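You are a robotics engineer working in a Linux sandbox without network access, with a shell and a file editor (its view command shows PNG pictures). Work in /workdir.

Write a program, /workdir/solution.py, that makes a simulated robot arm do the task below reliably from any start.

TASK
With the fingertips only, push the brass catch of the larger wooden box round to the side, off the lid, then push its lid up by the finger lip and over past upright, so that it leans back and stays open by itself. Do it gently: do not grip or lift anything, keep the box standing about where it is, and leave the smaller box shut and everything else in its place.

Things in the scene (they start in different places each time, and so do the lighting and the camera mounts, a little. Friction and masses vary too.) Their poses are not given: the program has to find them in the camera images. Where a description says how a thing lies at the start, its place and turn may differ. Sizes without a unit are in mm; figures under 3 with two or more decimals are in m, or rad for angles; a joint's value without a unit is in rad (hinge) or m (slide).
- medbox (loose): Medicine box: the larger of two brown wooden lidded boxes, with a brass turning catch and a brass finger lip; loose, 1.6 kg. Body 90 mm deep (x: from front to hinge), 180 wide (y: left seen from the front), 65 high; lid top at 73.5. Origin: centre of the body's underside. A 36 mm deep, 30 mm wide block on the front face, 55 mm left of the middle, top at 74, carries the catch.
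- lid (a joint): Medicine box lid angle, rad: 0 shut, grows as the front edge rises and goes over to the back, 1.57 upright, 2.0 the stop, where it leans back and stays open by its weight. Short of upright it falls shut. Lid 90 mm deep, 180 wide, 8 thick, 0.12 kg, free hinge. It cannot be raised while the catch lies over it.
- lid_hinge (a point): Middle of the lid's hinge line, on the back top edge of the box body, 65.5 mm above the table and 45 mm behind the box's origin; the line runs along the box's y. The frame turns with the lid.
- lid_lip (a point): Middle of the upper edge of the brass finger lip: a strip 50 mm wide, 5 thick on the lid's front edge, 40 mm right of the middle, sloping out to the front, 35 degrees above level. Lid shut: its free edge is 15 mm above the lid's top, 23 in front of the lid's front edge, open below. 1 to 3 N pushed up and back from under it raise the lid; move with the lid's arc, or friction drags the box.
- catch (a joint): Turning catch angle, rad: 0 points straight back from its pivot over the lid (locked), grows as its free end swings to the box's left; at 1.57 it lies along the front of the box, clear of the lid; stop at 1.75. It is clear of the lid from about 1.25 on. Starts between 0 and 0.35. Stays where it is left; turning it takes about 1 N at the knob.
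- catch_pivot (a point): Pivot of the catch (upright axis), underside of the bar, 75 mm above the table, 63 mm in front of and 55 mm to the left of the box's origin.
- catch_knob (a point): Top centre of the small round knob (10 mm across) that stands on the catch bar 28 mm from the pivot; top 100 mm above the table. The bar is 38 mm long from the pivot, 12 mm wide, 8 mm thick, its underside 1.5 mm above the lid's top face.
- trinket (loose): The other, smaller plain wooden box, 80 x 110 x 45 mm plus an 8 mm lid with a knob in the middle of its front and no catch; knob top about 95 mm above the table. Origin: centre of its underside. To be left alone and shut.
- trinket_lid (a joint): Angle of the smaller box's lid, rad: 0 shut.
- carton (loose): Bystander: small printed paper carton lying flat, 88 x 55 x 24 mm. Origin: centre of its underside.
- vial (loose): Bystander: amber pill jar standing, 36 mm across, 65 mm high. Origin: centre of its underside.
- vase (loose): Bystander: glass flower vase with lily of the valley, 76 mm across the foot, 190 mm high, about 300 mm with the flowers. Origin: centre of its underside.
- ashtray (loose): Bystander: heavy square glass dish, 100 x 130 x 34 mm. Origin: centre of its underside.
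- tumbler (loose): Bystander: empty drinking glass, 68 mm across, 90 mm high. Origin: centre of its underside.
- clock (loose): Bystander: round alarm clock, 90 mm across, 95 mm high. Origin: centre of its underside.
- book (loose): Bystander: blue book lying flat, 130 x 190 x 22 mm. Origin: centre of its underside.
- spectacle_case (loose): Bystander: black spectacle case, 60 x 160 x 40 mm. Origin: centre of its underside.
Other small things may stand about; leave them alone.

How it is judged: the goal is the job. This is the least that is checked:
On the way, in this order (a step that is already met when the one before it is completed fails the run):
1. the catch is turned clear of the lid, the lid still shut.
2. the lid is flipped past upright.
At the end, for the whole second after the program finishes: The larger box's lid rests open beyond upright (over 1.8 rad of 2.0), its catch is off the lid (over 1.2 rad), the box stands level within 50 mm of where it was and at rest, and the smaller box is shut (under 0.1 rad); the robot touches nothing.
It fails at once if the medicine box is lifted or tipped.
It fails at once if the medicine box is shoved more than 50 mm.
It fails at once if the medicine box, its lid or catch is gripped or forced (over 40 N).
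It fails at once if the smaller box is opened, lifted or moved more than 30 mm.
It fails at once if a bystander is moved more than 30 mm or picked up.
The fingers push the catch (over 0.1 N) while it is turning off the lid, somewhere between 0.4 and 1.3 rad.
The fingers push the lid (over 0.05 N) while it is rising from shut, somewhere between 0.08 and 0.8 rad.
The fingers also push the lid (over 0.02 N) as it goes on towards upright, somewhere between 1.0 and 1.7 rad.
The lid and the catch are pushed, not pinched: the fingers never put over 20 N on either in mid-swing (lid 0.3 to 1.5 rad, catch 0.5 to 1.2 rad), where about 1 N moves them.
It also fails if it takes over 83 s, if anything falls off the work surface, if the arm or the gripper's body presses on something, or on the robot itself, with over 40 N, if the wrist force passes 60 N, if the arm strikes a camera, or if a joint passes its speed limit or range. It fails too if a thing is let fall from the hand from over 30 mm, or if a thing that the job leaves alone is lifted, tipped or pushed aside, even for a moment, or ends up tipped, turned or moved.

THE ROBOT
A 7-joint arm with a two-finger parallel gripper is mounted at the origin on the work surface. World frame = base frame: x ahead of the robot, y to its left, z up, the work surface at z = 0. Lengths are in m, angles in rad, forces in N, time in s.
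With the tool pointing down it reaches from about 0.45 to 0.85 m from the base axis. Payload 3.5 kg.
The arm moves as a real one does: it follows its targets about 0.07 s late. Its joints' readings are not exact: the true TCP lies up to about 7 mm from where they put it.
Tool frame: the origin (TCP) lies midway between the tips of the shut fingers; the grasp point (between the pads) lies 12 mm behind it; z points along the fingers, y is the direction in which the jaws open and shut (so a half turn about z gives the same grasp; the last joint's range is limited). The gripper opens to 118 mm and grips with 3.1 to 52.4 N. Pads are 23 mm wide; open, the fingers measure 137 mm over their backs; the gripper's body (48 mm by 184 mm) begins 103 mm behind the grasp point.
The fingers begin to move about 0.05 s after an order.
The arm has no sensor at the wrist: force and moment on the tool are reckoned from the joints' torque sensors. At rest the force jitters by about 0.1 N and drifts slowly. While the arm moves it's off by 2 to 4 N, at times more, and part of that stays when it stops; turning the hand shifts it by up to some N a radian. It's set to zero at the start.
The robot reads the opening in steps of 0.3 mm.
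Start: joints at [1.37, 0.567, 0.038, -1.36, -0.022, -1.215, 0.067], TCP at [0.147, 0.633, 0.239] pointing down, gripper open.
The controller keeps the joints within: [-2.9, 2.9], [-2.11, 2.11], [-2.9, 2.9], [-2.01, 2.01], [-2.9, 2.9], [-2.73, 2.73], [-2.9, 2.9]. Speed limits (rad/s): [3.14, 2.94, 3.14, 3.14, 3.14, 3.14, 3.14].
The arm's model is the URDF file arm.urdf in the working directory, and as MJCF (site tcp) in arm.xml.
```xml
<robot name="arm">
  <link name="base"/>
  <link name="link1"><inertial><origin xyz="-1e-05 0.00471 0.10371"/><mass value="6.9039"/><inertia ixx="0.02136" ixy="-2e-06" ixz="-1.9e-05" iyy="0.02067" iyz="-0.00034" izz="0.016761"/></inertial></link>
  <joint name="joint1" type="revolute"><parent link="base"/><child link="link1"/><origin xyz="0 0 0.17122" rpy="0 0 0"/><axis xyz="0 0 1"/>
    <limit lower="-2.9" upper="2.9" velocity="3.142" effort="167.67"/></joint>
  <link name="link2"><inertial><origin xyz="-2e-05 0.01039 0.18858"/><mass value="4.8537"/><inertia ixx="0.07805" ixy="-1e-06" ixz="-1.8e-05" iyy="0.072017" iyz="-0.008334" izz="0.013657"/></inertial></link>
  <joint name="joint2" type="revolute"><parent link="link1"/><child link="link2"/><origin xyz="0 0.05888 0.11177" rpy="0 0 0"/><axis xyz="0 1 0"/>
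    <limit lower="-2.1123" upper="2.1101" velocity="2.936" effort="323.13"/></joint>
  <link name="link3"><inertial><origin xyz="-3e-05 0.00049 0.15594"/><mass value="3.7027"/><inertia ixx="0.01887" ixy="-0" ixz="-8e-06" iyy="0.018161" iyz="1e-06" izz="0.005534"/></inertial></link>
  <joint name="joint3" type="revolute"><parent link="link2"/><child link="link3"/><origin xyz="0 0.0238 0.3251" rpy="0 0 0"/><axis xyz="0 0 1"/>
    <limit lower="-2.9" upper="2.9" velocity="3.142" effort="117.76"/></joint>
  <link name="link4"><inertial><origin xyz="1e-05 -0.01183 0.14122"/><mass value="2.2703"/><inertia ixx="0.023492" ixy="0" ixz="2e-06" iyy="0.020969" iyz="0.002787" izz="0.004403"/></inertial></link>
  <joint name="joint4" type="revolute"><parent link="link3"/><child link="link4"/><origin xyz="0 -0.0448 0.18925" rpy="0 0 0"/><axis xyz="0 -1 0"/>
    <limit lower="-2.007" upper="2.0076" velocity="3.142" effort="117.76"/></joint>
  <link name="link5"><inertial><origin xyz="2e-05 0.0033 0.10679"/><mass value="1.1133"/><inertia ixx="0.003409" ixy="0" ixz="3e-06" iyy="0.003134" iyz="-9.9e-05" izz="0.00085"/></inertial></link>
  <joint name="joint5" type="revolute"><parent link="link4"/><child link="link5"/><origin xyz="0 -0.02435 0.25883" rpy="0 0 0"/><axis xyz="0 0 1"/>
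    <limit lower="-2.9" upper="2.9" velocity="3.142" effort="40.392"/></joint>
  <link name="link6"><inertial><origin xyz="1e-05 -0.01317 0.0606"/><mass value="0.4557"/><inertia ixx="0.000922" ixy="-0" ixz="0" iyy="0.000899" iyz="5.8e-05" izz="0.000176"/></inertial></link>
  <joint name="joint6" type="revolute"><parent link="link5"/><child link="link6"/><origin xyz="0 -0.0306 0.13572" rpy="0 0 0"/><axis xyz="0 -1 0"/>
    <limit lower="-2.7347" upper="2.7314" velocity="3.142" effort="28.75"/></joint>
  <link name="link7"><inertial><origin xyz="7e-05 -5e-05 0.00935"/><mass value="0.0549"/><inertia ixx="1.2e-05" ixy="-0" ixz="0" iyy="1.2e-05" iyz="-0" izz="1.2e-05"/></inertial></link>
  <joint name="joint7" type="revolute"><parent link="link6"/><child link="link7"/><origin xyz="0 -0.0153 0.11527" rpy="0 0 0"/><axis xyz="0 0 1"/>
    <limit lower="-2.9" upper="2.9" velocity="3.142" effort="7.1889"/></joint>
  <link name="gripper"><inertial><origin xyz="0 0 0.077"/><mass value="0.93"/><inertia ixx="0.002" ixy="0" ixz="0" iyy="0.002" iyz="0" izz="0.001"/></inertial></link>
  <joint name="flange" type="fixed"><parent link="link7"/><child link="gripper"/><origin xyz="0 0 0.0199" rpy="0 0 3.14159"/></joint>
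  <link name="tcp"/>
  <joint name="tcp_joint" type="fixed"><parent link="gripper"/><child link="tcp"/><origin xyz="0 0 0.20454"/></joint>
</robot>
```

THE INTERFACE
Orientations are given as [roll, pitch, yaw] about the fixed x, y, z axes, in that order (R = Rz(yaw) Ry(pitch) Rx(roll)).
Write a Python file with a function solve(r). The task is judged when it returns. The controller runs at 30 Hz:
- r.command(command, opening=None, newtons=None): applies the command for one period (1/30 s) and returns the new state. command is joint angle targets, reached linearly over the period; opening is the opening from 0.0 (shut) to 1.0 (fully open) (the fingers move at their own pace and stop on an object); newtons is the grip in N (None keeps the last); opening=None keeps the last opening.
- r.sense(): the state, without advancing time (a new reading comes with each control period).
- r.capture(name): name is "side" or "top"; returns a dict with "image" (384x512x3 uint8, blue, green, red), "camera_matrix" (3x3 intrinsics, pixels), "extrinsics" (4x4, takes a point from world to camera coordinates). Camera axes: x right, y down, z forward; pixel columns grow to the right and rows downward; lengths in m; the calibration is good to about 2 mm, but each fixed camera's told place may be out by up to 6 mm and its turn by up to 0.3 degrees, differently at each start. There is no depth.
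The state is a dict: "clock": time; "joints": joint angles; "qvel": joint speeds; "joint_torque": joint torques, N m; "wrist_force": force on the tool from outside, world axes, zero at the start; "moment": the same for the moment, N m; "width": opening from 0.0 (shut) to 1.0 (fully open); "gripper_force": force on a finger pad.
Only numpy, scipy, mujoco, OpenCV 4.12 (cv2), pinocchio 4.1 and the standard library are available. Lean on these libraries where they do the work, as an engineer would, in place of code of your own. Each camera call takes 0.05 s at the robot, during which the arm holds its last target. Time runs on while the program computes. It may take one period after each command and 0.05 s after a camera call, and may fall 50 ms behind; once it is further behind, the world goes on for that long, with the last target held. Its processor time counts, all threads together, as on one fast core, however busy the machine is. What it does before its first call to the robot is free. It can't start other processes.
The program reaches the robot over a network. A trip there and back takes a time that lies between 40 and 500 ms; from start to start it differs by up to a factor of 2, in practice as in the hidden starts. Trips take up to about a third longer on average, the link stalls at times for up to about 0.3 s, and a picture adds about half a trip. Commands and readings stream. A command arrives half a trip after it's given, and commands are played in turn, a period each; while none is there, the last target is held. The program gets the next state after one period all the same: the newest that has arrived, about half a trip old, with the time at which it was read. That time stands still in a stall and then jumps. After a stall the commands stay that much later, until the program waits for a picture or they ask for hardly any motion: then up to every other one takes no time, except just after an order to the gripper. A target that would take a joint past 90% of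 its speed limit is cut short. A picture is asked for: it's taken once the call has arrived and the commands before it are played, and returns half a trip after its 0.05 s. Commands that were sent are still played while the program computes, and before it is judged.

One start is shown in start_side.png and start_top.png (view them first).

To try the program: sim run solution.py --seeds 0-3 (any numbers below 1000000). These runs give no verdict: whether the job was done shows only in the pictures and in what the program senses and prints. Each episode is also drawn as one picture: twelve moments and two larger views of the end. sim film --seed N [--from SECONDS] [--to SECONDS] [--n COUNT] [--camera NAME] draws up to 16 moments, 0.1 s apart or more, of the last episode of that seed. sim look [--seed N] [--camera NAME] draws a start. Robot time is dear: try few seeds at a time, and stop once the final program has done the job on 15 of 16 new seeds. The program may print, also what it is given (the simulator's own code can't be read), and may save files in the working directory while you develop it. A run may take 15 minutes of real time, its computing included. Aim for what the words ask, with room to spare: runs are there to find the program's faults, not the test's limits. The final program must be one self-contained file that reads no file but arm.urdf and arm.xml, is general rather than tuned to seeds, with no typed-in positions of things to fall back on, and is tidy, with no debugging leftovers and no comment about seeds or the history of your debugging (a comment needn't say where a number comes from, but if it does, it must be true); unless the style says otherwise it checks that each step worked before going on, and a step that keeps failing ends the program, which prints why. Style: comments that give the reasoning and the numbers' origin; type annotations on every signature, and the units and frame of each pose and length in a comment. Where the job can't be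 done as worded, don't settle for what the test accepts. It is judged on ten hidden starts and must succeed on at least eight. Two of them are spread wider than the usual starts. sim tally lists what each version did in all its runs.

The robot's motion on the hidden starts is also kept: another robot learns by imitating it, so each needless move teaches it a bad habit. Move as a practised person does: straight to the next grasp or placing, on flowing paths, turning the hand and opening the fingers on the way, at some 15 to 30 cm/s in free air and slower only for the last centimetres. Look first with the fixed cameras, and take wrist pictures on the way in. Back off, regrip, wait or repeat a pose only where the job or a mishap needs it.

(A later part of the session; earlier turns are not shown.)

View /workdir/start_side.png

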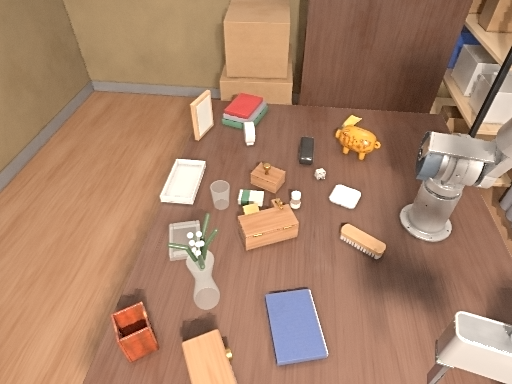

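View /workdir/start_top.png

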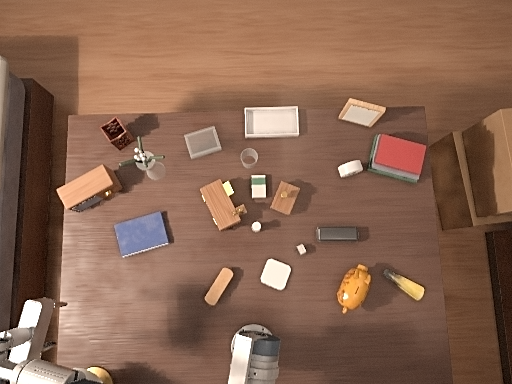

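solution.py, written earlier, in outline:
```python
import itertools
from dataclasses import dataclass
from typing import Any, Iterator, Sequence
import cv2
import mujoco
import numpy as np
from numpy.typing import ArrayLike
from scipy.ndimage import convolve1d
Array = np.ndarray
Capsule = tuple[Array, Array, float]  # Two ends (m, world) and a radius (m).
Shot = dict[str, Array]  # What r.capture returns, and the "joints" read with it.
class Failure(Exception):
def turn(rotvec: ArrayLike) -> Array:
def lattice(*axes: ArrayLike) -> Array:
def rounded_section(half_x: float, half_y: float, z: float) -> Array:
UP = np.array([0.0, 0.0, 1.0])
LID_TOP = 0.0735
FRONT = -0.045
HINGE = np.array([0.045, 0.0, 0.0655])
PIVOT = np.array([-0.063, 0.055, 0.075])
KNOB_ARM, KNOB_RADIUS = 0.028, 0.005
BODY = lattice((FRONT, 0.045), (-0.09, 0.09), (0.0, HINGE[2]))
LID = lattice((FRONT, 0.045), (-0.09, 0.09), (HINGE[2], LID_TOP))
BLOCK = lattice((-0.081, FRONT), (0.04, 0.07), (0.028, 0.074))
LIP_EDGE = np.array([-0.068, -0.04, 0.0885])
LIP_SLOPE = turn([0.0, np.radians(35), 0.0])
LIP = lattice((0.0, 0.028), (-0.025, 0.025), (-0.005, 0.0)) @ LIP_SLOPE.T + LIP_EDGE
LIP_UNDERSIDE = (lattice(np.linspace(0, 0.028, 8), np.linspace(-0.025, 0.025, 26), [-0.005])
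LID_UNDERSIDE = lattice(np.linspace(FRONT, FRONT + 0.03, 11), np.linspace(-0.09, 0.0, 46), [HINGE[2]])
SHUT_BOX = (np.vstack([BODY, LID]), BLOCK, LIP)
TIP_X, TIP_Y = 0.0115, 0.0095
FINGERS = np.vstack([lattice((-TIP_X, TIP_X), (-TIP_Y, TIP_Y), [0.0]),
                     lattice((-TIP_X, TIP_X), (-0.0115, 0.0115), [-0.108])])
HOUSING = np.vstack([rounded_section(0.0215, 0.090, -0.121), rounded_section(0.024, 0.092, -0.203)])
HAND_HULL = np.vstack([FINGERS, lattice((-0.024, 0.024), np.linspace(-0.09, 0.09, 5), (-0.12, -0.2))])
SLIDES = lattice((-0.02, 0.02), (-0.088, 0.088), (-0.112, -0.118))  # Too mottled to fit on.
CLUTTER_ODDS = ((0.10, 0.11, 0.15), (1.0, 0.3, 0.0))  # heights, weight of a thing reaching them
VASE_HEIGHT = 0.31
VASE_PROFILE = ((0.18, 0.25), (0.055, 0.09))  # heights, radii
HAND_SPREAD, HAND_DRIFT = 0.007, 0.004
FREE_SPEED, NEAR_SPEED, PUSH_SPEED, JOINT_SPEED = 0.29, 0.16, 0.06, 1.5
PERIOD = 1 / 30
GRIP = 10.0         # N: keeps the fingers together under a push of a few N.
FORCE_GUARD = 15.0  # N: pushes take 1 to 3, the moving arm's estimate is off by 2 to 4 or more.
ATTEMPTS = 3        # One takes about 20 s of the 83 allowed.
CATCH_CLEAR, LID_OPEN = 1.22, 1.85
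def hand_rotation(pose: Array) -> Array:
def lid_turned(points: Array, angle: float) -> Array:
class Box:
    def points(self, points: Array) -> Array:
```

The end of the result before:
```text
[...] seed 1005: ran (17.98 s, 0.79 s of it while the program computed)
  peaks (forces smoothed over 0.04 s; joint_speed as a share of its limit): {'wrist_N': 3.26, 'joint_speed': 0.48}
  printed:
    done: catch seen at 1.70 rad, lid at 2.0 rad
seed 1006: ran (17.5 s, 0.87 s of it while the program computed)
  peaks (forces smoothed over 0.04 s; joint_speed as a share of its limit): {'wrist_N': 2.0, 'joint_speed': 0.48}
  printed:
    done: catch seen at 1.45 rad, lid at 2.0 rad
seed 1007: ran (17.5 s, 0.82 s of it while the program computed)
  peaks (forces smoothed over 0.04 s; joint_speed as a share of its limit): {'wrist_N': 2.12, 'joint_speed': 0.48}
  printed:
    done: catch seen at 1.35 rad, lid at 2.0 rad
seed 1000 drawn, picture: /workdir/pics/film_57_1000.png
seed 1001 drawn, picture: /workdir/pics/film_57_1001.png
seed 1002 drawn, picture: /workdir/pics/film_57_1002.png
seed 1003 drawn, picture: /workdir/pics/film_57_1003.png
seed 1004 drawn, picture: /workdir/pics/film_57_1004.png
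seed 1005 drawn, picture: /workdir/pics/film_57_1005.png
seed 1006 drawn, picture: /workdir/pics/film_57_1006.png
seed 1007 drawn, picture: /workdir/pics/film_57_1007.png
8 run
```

```bash
cd /workdir; cat > dev/cmp.py <<'E'
import sys,glob,subprocess,cv2,numpy as np
ims=[]
for s in sys.argv[1:]:
    p=subprocess.run(['sim','look','--seed',s,'--camera','top'],capture_output=True,text=True).stdout.split()[-1]
    a=cv2.resize(cv2.imread(p),(600,450),interpolation=cv2.INTER_CUBIC);b=cv2.imread(sorted(glob.glob(f'pics/film_*_{s}.png'))[-1])[675:1125,:600]
    g=[cv2.cvtColor(x,cv2.COLOR_BGR2GRAY).astype('f4') for x in(a,b)];g[0]*=np.median(g[1]/(g[0]+1))
    d=np.dstack([g[1],g[1],g[0]]).clip(0,255).astype('u1')
    ims+=[cv2.resize(x[115:365,125:475],None,fx=1.4,fy=1.4,interpolation=cv2.INTER_CUBIC) for x in(b,d)]
cv2.imwrite('pics/z.png',np.vstack([np.hstack(ims[i:i+4]) for i in range(0,len(ims),4)]))
E
python3 dev/cmp.py $(seq 1000 1007)
```

View /workdir/pics/z.png

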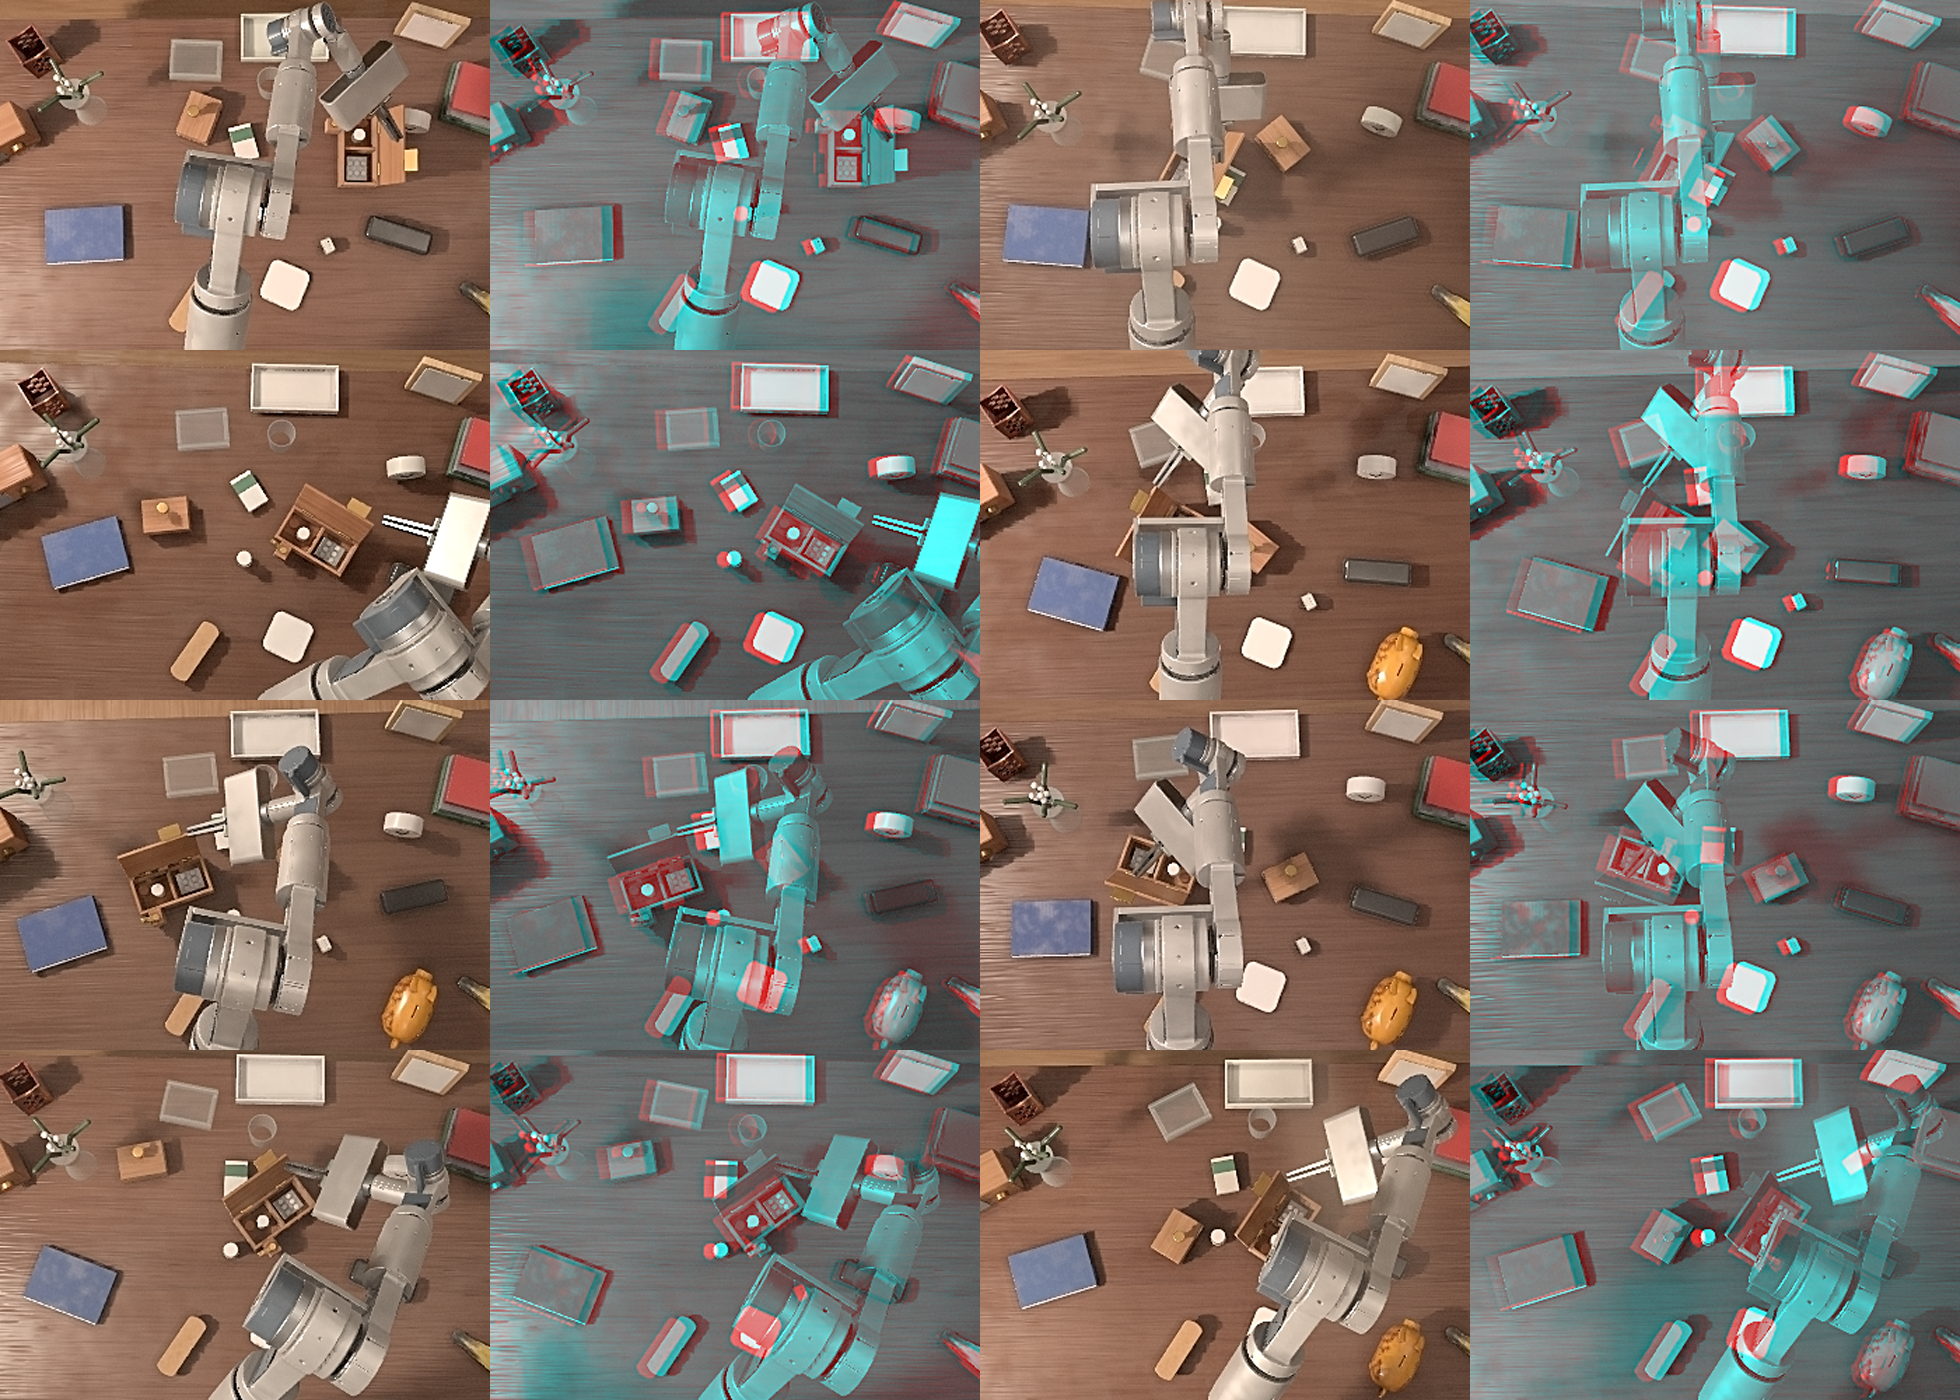

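```bash
cd /workdir; sim run solution.py --seeds 1008-1015 | grep -v 'drawn\|printed'; cat > dev/cmp.py <<'E'
import sys,glob,subprocess,cv2,numpy as np
ims=[]
for s in sys.argv[2:]:
  for cam,x0,crop in(('top',0,(slice(120,345),slice(135,455))),('side',600,(slice(135,360),slice(150,470)))):
    p=subprocess.run(['sim','look','--seed',s,'--camera',cam],capture_output=True,text=True).stdout.split()[-1]
    a=cv2.resize(cv2.imread(p),(600,450),interpolation=cv2.INTER_CUBIC);b=cv2.imread(sorted(glob.glob(f'pics/film_*_{s}.png'))[-1])[675:1125,x0:x0+600]
    g=[cv2.cvtColor(x,cv2.COLOR_BGR2GRAY) for x in(a,b)];f=cv2.SIFT_create();(k0,d0),(k1,d1)=[f.detectAndCompute(x,None) for x in g]
    m=cv2.BFMatcher(crossCheck=True).match(d0,d1);H,_=cv2.findHomography(np.float32([k0[i.queryIdx].pt for i in m]),np.float32([k1[i.trainIdx].pt for i in m]),cv2.RANSAC,1.)
    g=[cv2.warpPerspective(g[0],H,(600,450)).astype('f4'),g[1].astype('f4')];g[0]*=np.median(g[1]/(g[0]+1))
    d=np.dstack([g[1],g[1],g[0]]).clip(0,255).astype('u1')
    ims.append(cv2.resize(d[crop],None,fx=1.55,fy=1.55,interpolation=cv2.INTER_CUBIC))
cv2.imwrite(sys.argv[1],np.vstack([np.hstack(ims[i:i+4]) for i in range(0,len(ims),4)]))
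E
python3 dev/cmp.py pics/z1.png $(seq 1000 1007); python3 dev/cmp.py pics/z2.png $(seq 1008 1015)
```

View /workdir/pics/z1.png

View /workdir/pics/z2.png

```text
seed 1008: ran (17.87 s, 0.74 s of it while the program computed)
  peaks (forces smoothed over 0.04 s; joint_speed as a share of its limit): {'wrist_N': 2.85, 'joint_speed': 0.48}
    done: catch seen at 1.45 rad, lid at 2.0 rad
seed 1009: ran (15.42 s, 0.8 s of it while the program computed)
  peaks (forces smoothed over 0.04 s; joint_speed as a share of its limit): {'wrist_N': 2.15, 'joint_speed': 0.48}
    done: catch seen at 1.65 rad, lid at 2.0 rad
seed 1010: ran (17.14 s, 0.72 s of it while the program computed)
  peaks (forces smoothed over 0.04 s; joint_speed as a share of its limit): {'wrist_N': 2.07, 'joint_speed': 0.48}
    done: catch seen at 1.40 rad, lid at 2.0 rad
seed 1011: ran (17.71 s, 0.84 s of it while the program computed)
  peaks (forces smoothed over 0.04 s; joint_speed as a share of its limit): {'wrist_N': 2.59, 'joint_speed': 0.48}
    done: catch seen at 1.40 rad, lid at 2.0 rad
seed 1012: ran (17.52 s, 0.88 s of it while the program computed)
  peaks (forces smoothed over 0.04 s; joint_speed as a share of its limit): {'wrist_N': 1.62, 'joint_speed': 0.48}
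    done: catch seen at 1.40 rad, lid at 2.0 rad
seed 1013: ran (17.17 s, 0.81 s of it while the program computed)
  peaks (forces smoothed over 0.04 s; joint_speed as a share of its limit): {'wrist_N': 3.36, 'joint_speed': 0.48}
    done: catch seen at 1.50 rad, lid at 2.0 rad
seed 1014: ran (18.02 s, 0.88 s of it while the program computed)
  peaks (forces smoothed over 0.04 s; joint_speed as a share of its limit): {'wrist_N': 2.49, 'joint_speed': 0.48}
    done: catch seen at 1.45 rad, lid at 2.0 rad
seed 1015: ran (17.72 s, 0.77 s of it while the program computed)
  peaks (forces smoothed over 0.04 s; joint_speed as a share of its limit): {'wrist_N': 2.15, 'joint_speed': 0.48}
    done: catch seen at 1.55 rad, lid at 2.0 rad
8 run
```

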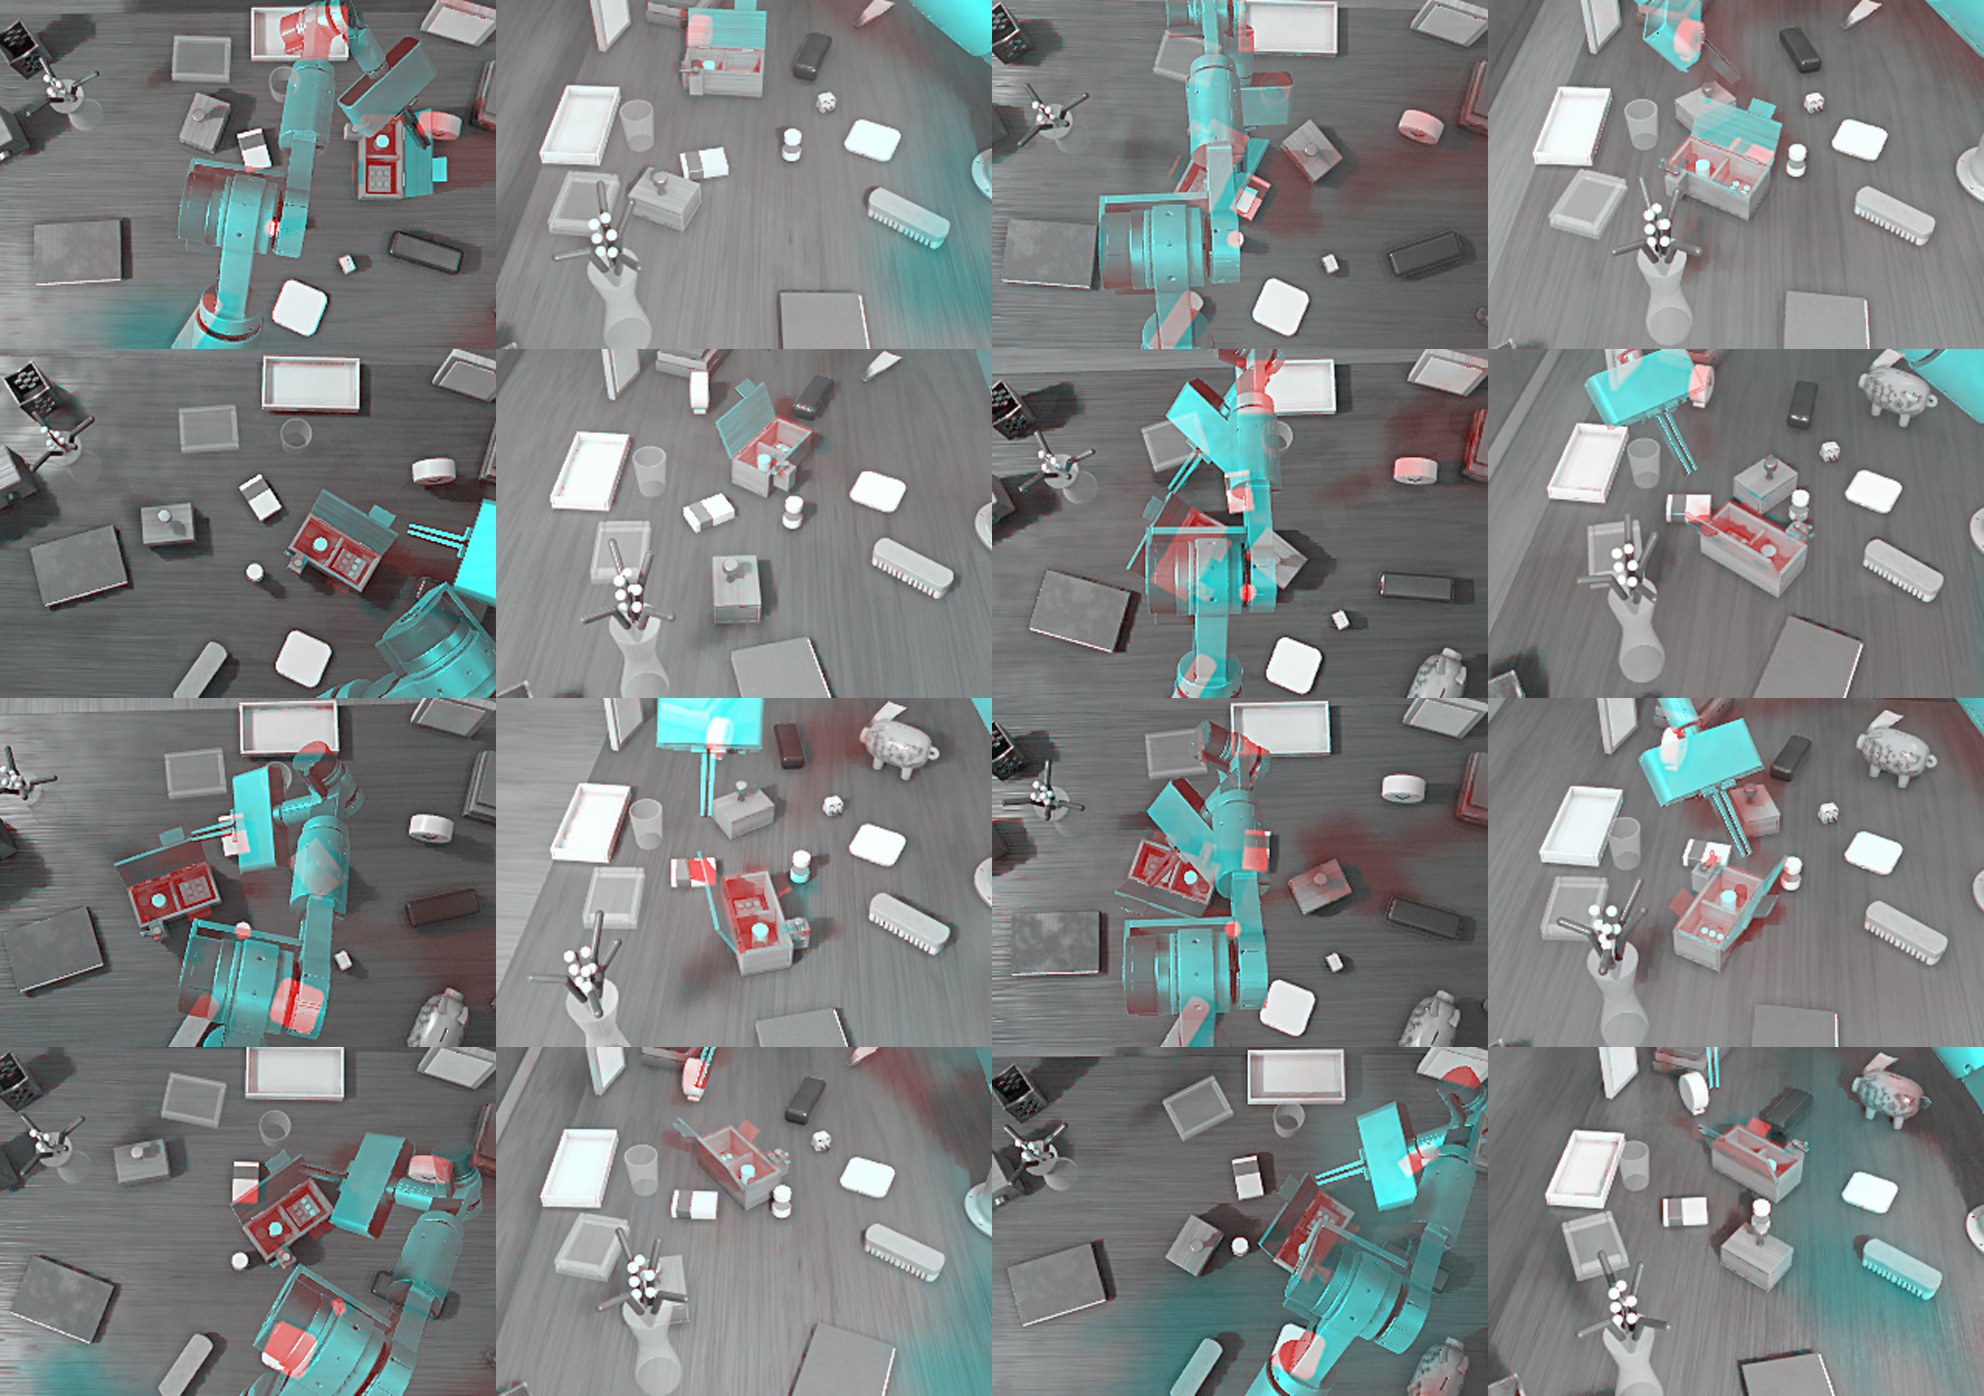

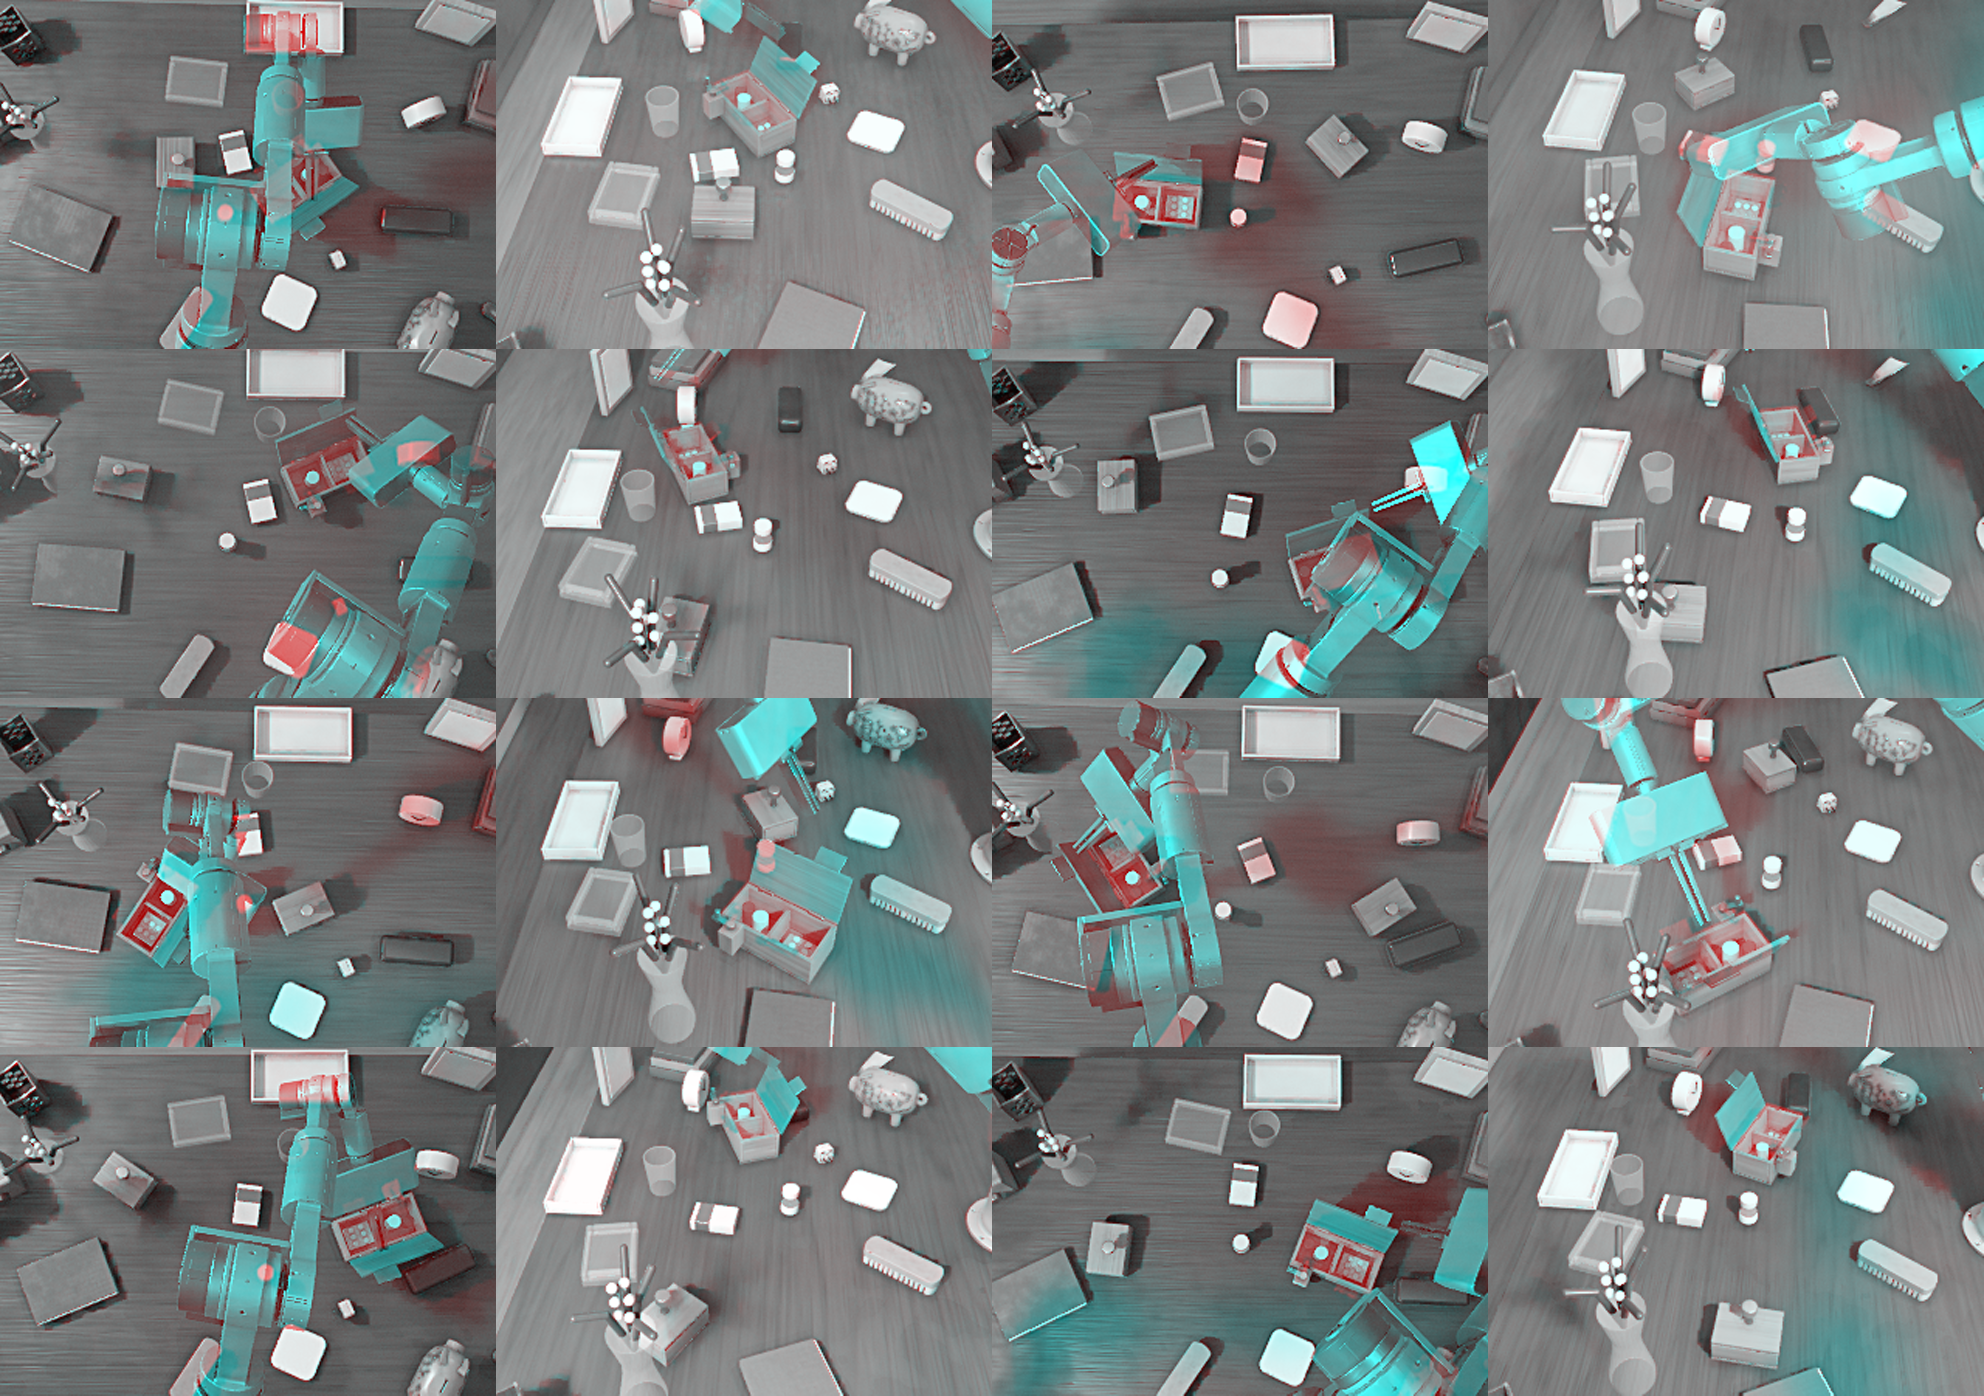

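```bash
cd /workdir; sim tally solution.py; grep -nE 'seed [0-9]|TODO|pickle|open\(' solution.py; wc -l solution.py
```

```text
version 1, dev/grab.py: 2 runs, on seeds 0-1; peak wrist force 0 N, highest fall 0 mm, largest shift of a thing to be left alone 0 mm
version 2, dev/grab.py: 24 runs, on seeds 0-23; peak wrist force 0 N, highest fall 0 mm, largest shift of a thing to be left alone 0 mm
version 3, dev/show.py: 1 runs, on seeds 0; peak wrist force 1 N, highest fall 0 mm, largest shift of a thing to be left alone 0 mm
version 4, dev/rec.py: 10 runs, on seeds 0-2,5-6,11-13,18,21; peak wrist force 10 N, highest fall 0 mm, largest shift of a thing to be left alone 6 mm
version 5, dev/rec.py: 11 runs, on seeds 1-2,6,8,10-11,13,17-18; peak wrist force 13 N, highest fall 0 mm, largest shift of a thing to be left alone 0 mm
version 6, dev/fault.py: 1 runs, on seeds 20; peak wrist force 3 N, highest fall 0 mm, largest shift of a thing to be left alone 0 mm
version 7, solution.py as it stands: 16 runs, on seeds 1000-1015; peak wrist force 3 N, highest fall 0 mm, largest shift of a thing to be left alone 1 mm
876 solution.py
```

```bash
cd /workdir; cat > dev/old.py <<'E'
import pickle,cv2,numpy as np
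ims=[]
for s in(0,12,1,2,5,6,11,13,18,21):
    caps,log=pickle.load(open(f'data/old/r{s}.pk','rb'));k=8 if len(caps)>8 else 6
    for j,crop in((0,(slice(110,280),slice(115,375))),(1,(slice(125,295),slice(130,390)))):
        g=[cv2.cvtColor(caps[i+j][1]['image'],cv2.COLOR_BGR2GRAY).astype('f4') for i in(0,k)];g[0]*=np.median(g[1]/(g[0]+1))
        ims.append(cv2.resize((128+2*(g[1]-g[0])).clip(0,255).astype('u1')[crop],None,fx=1.9,fy=1.9))
cv2.imwrite('pics/z.png',np.vstack([np.hstack(ims[i:i+4]) for i in range(0,20,4)]))
E
python3 dev/old.py
for s in 1001 1003 1005 1013; do sim film --seed $s --from 10.5 --to 15 --n 8 --camera side; done
```

View /workdir/pics/z.png

```text
picture: /workdir/pics/part_3_1001.png
picture: /workdir/pics/part_4_1003.png
picture: /workdir/pics/part_5_1005.png
picture: /workdir/pics/part_6_1013.png
```

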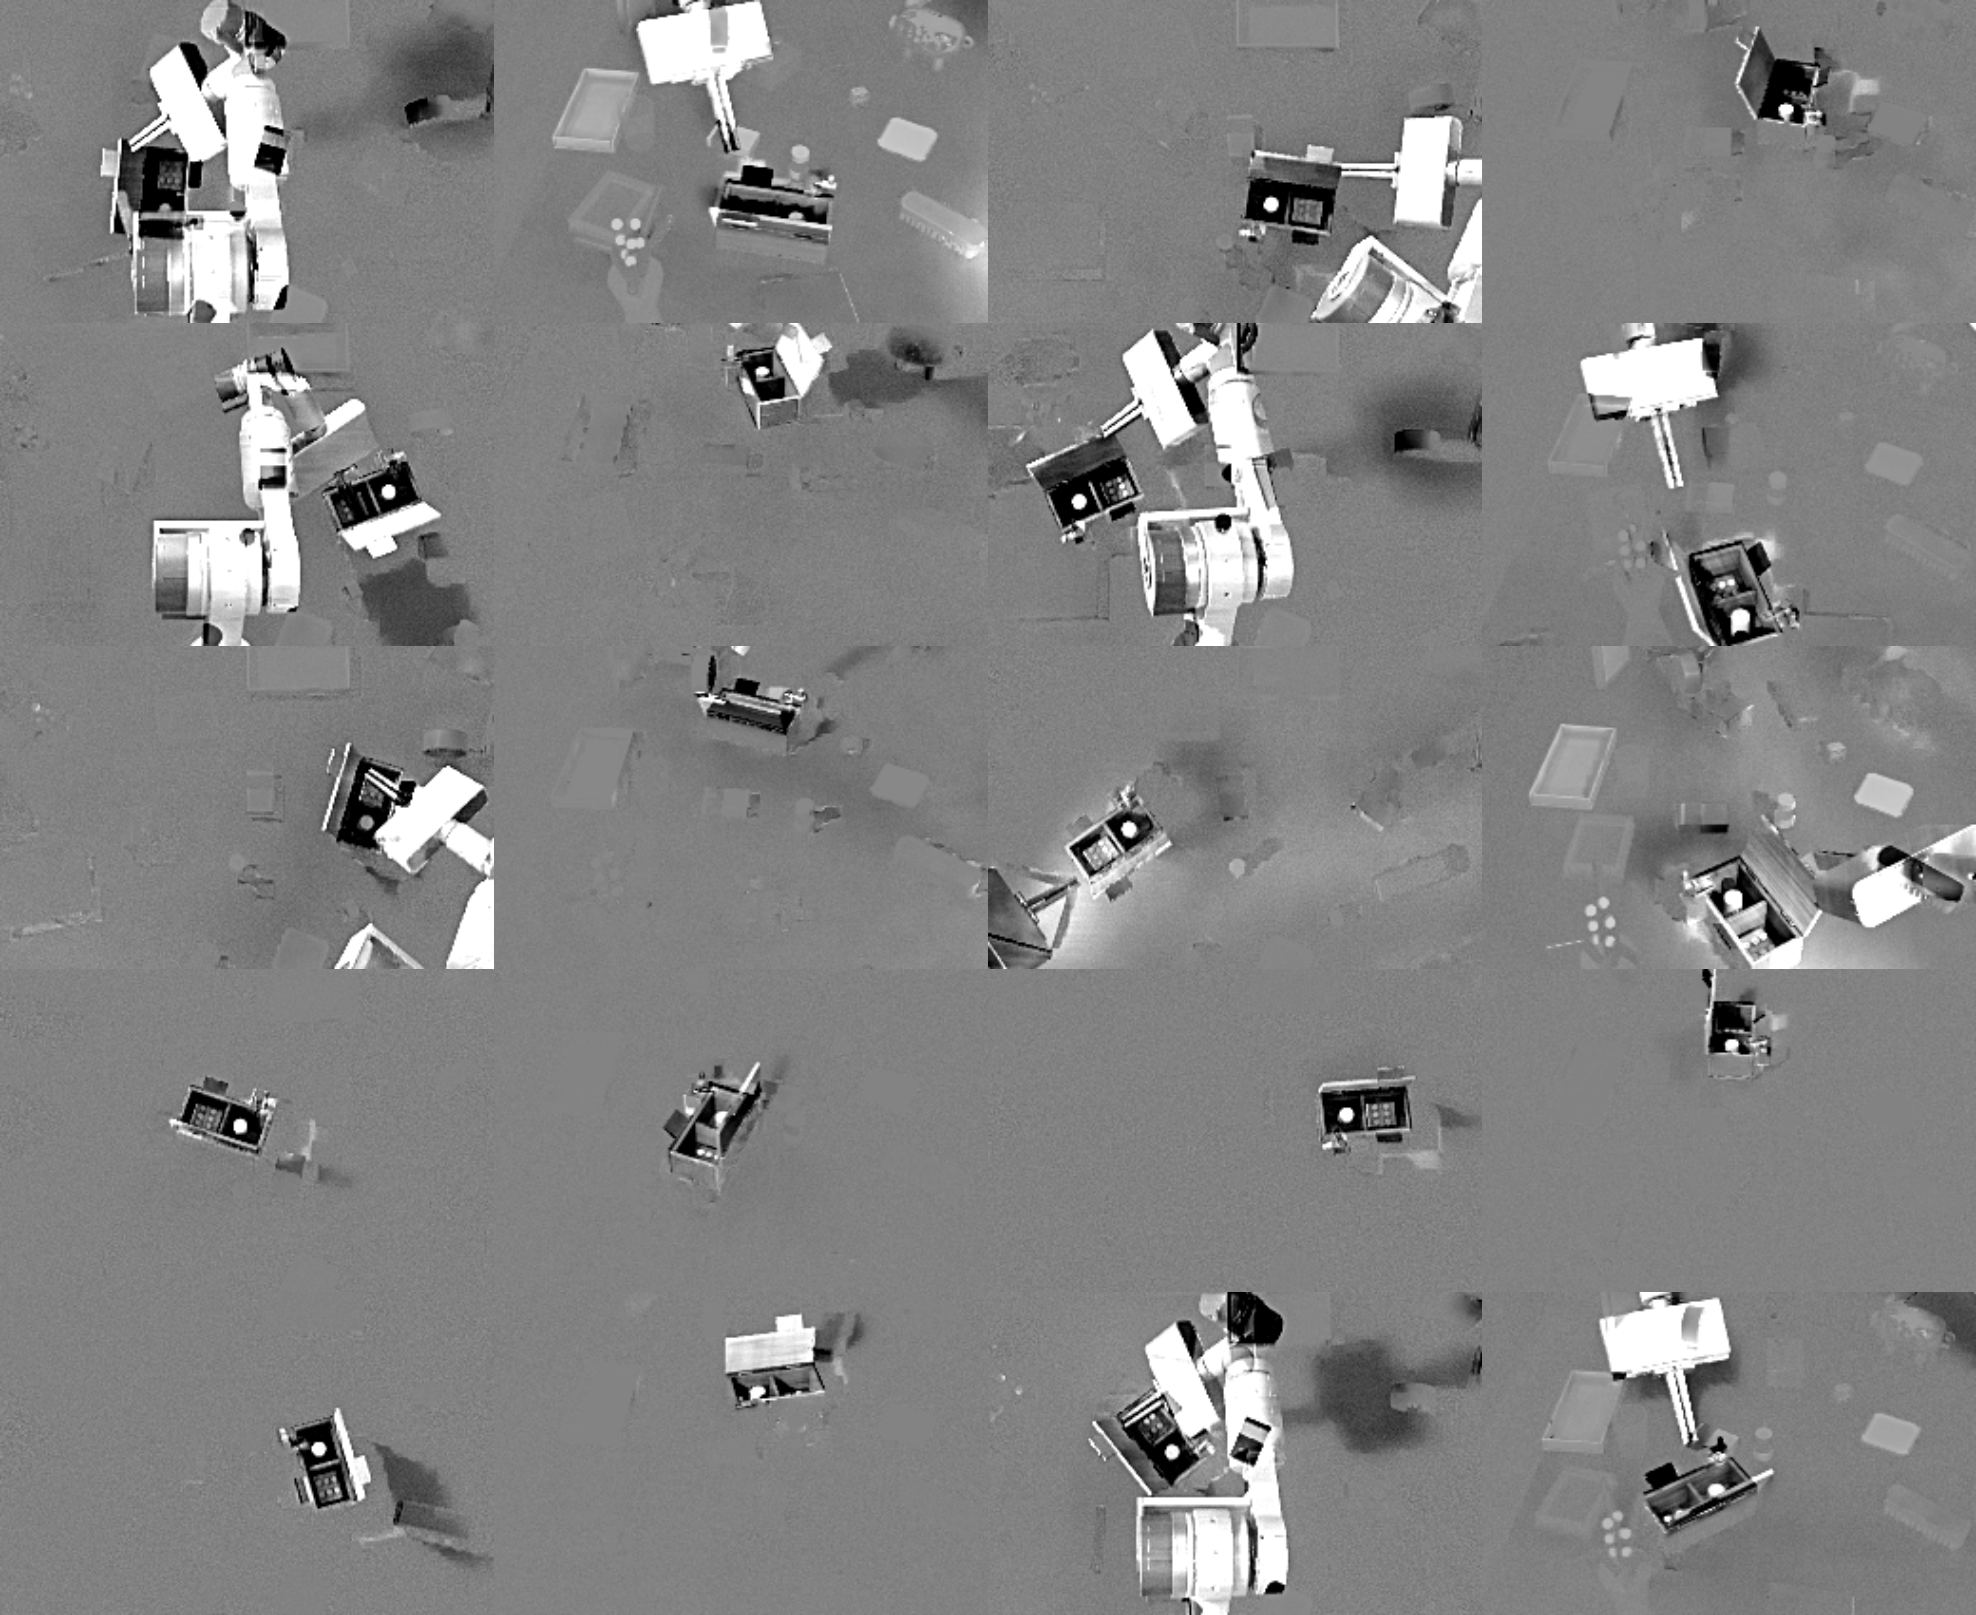

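```bash
cd /workdir; cat > dev/old2.py <<'E'
import sys,pickle,glob;sys.path.insert(0,'/workdir')
from solution import *
from scipy.optimize import minimize
kin=Kinematics()
for f in [f'data/old/r{s}.pk' for s in(0,12,1,2,5,6,11,13,18,21)]:
    caps,log=pickle.load(open(f,'rb'));sc=Scene([caps[0][1],caps[1][1]],kin);last=caps[-2:]
    G=[(c,gradients(x[1]['image']),sc.behind_robot(c,x[2])) for c,x in zip(sc.cameras,last)]
    def score(p):
        b=Box(sc.box.origin+[p[0]*1e-3,p[1]*1e-3,0],sc.box.yaw+p[2]*.01)
        return sum(straightness(g,*c.outline([b.points(x) for x in(BODY,BLOCK,lid_turned(LID,p[3]*.02+2))],h)).sum() for c,g,h in G)
    r=min((minimize(lambda p:-score(p),x0,method='Powell',options=dict(xtol=.05,maxfev=500)) for x0 in([0,0,0,0],[4,4,0,0],[-4,-4,0,0],[0,0,0,-22])),key=lambda r:r.fun)
    print(f,'box shift mm',r.x[:2].round(1),'yaw',round(r.x[2]*.01,3))
E
python3 dev/old2.py
```

```text
data/old/r0.pk box shift mm [-0.1 -0.2] yaw 0.006
data/old/r12.pk box shift mm [ 0.2 -0.5] yaw -0.006
data/old/r1.pk box shift mm [-1.8  2.2] yaw 0.029
data/old/r2.pk box shift mm [0.3 1. ] yaw -0.008
data/old/r5.pk box shift mm [0.  0.1] yaw -0.002
data/old/r6.pk box shift mm [-0.8  0.4] yaw -0.001
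data/old/r11.pk box shift mm [-0.3  2.3] yaw 0.031
data/old/r13.pk box shift mm [-0.1  1.4] yaw -0.005
data/old/r18.pk box shift mm [0.9 0.6] yaw -0.017
data/old/r21.pk box shift mm [0.7 0.4] yaw -0.001
```

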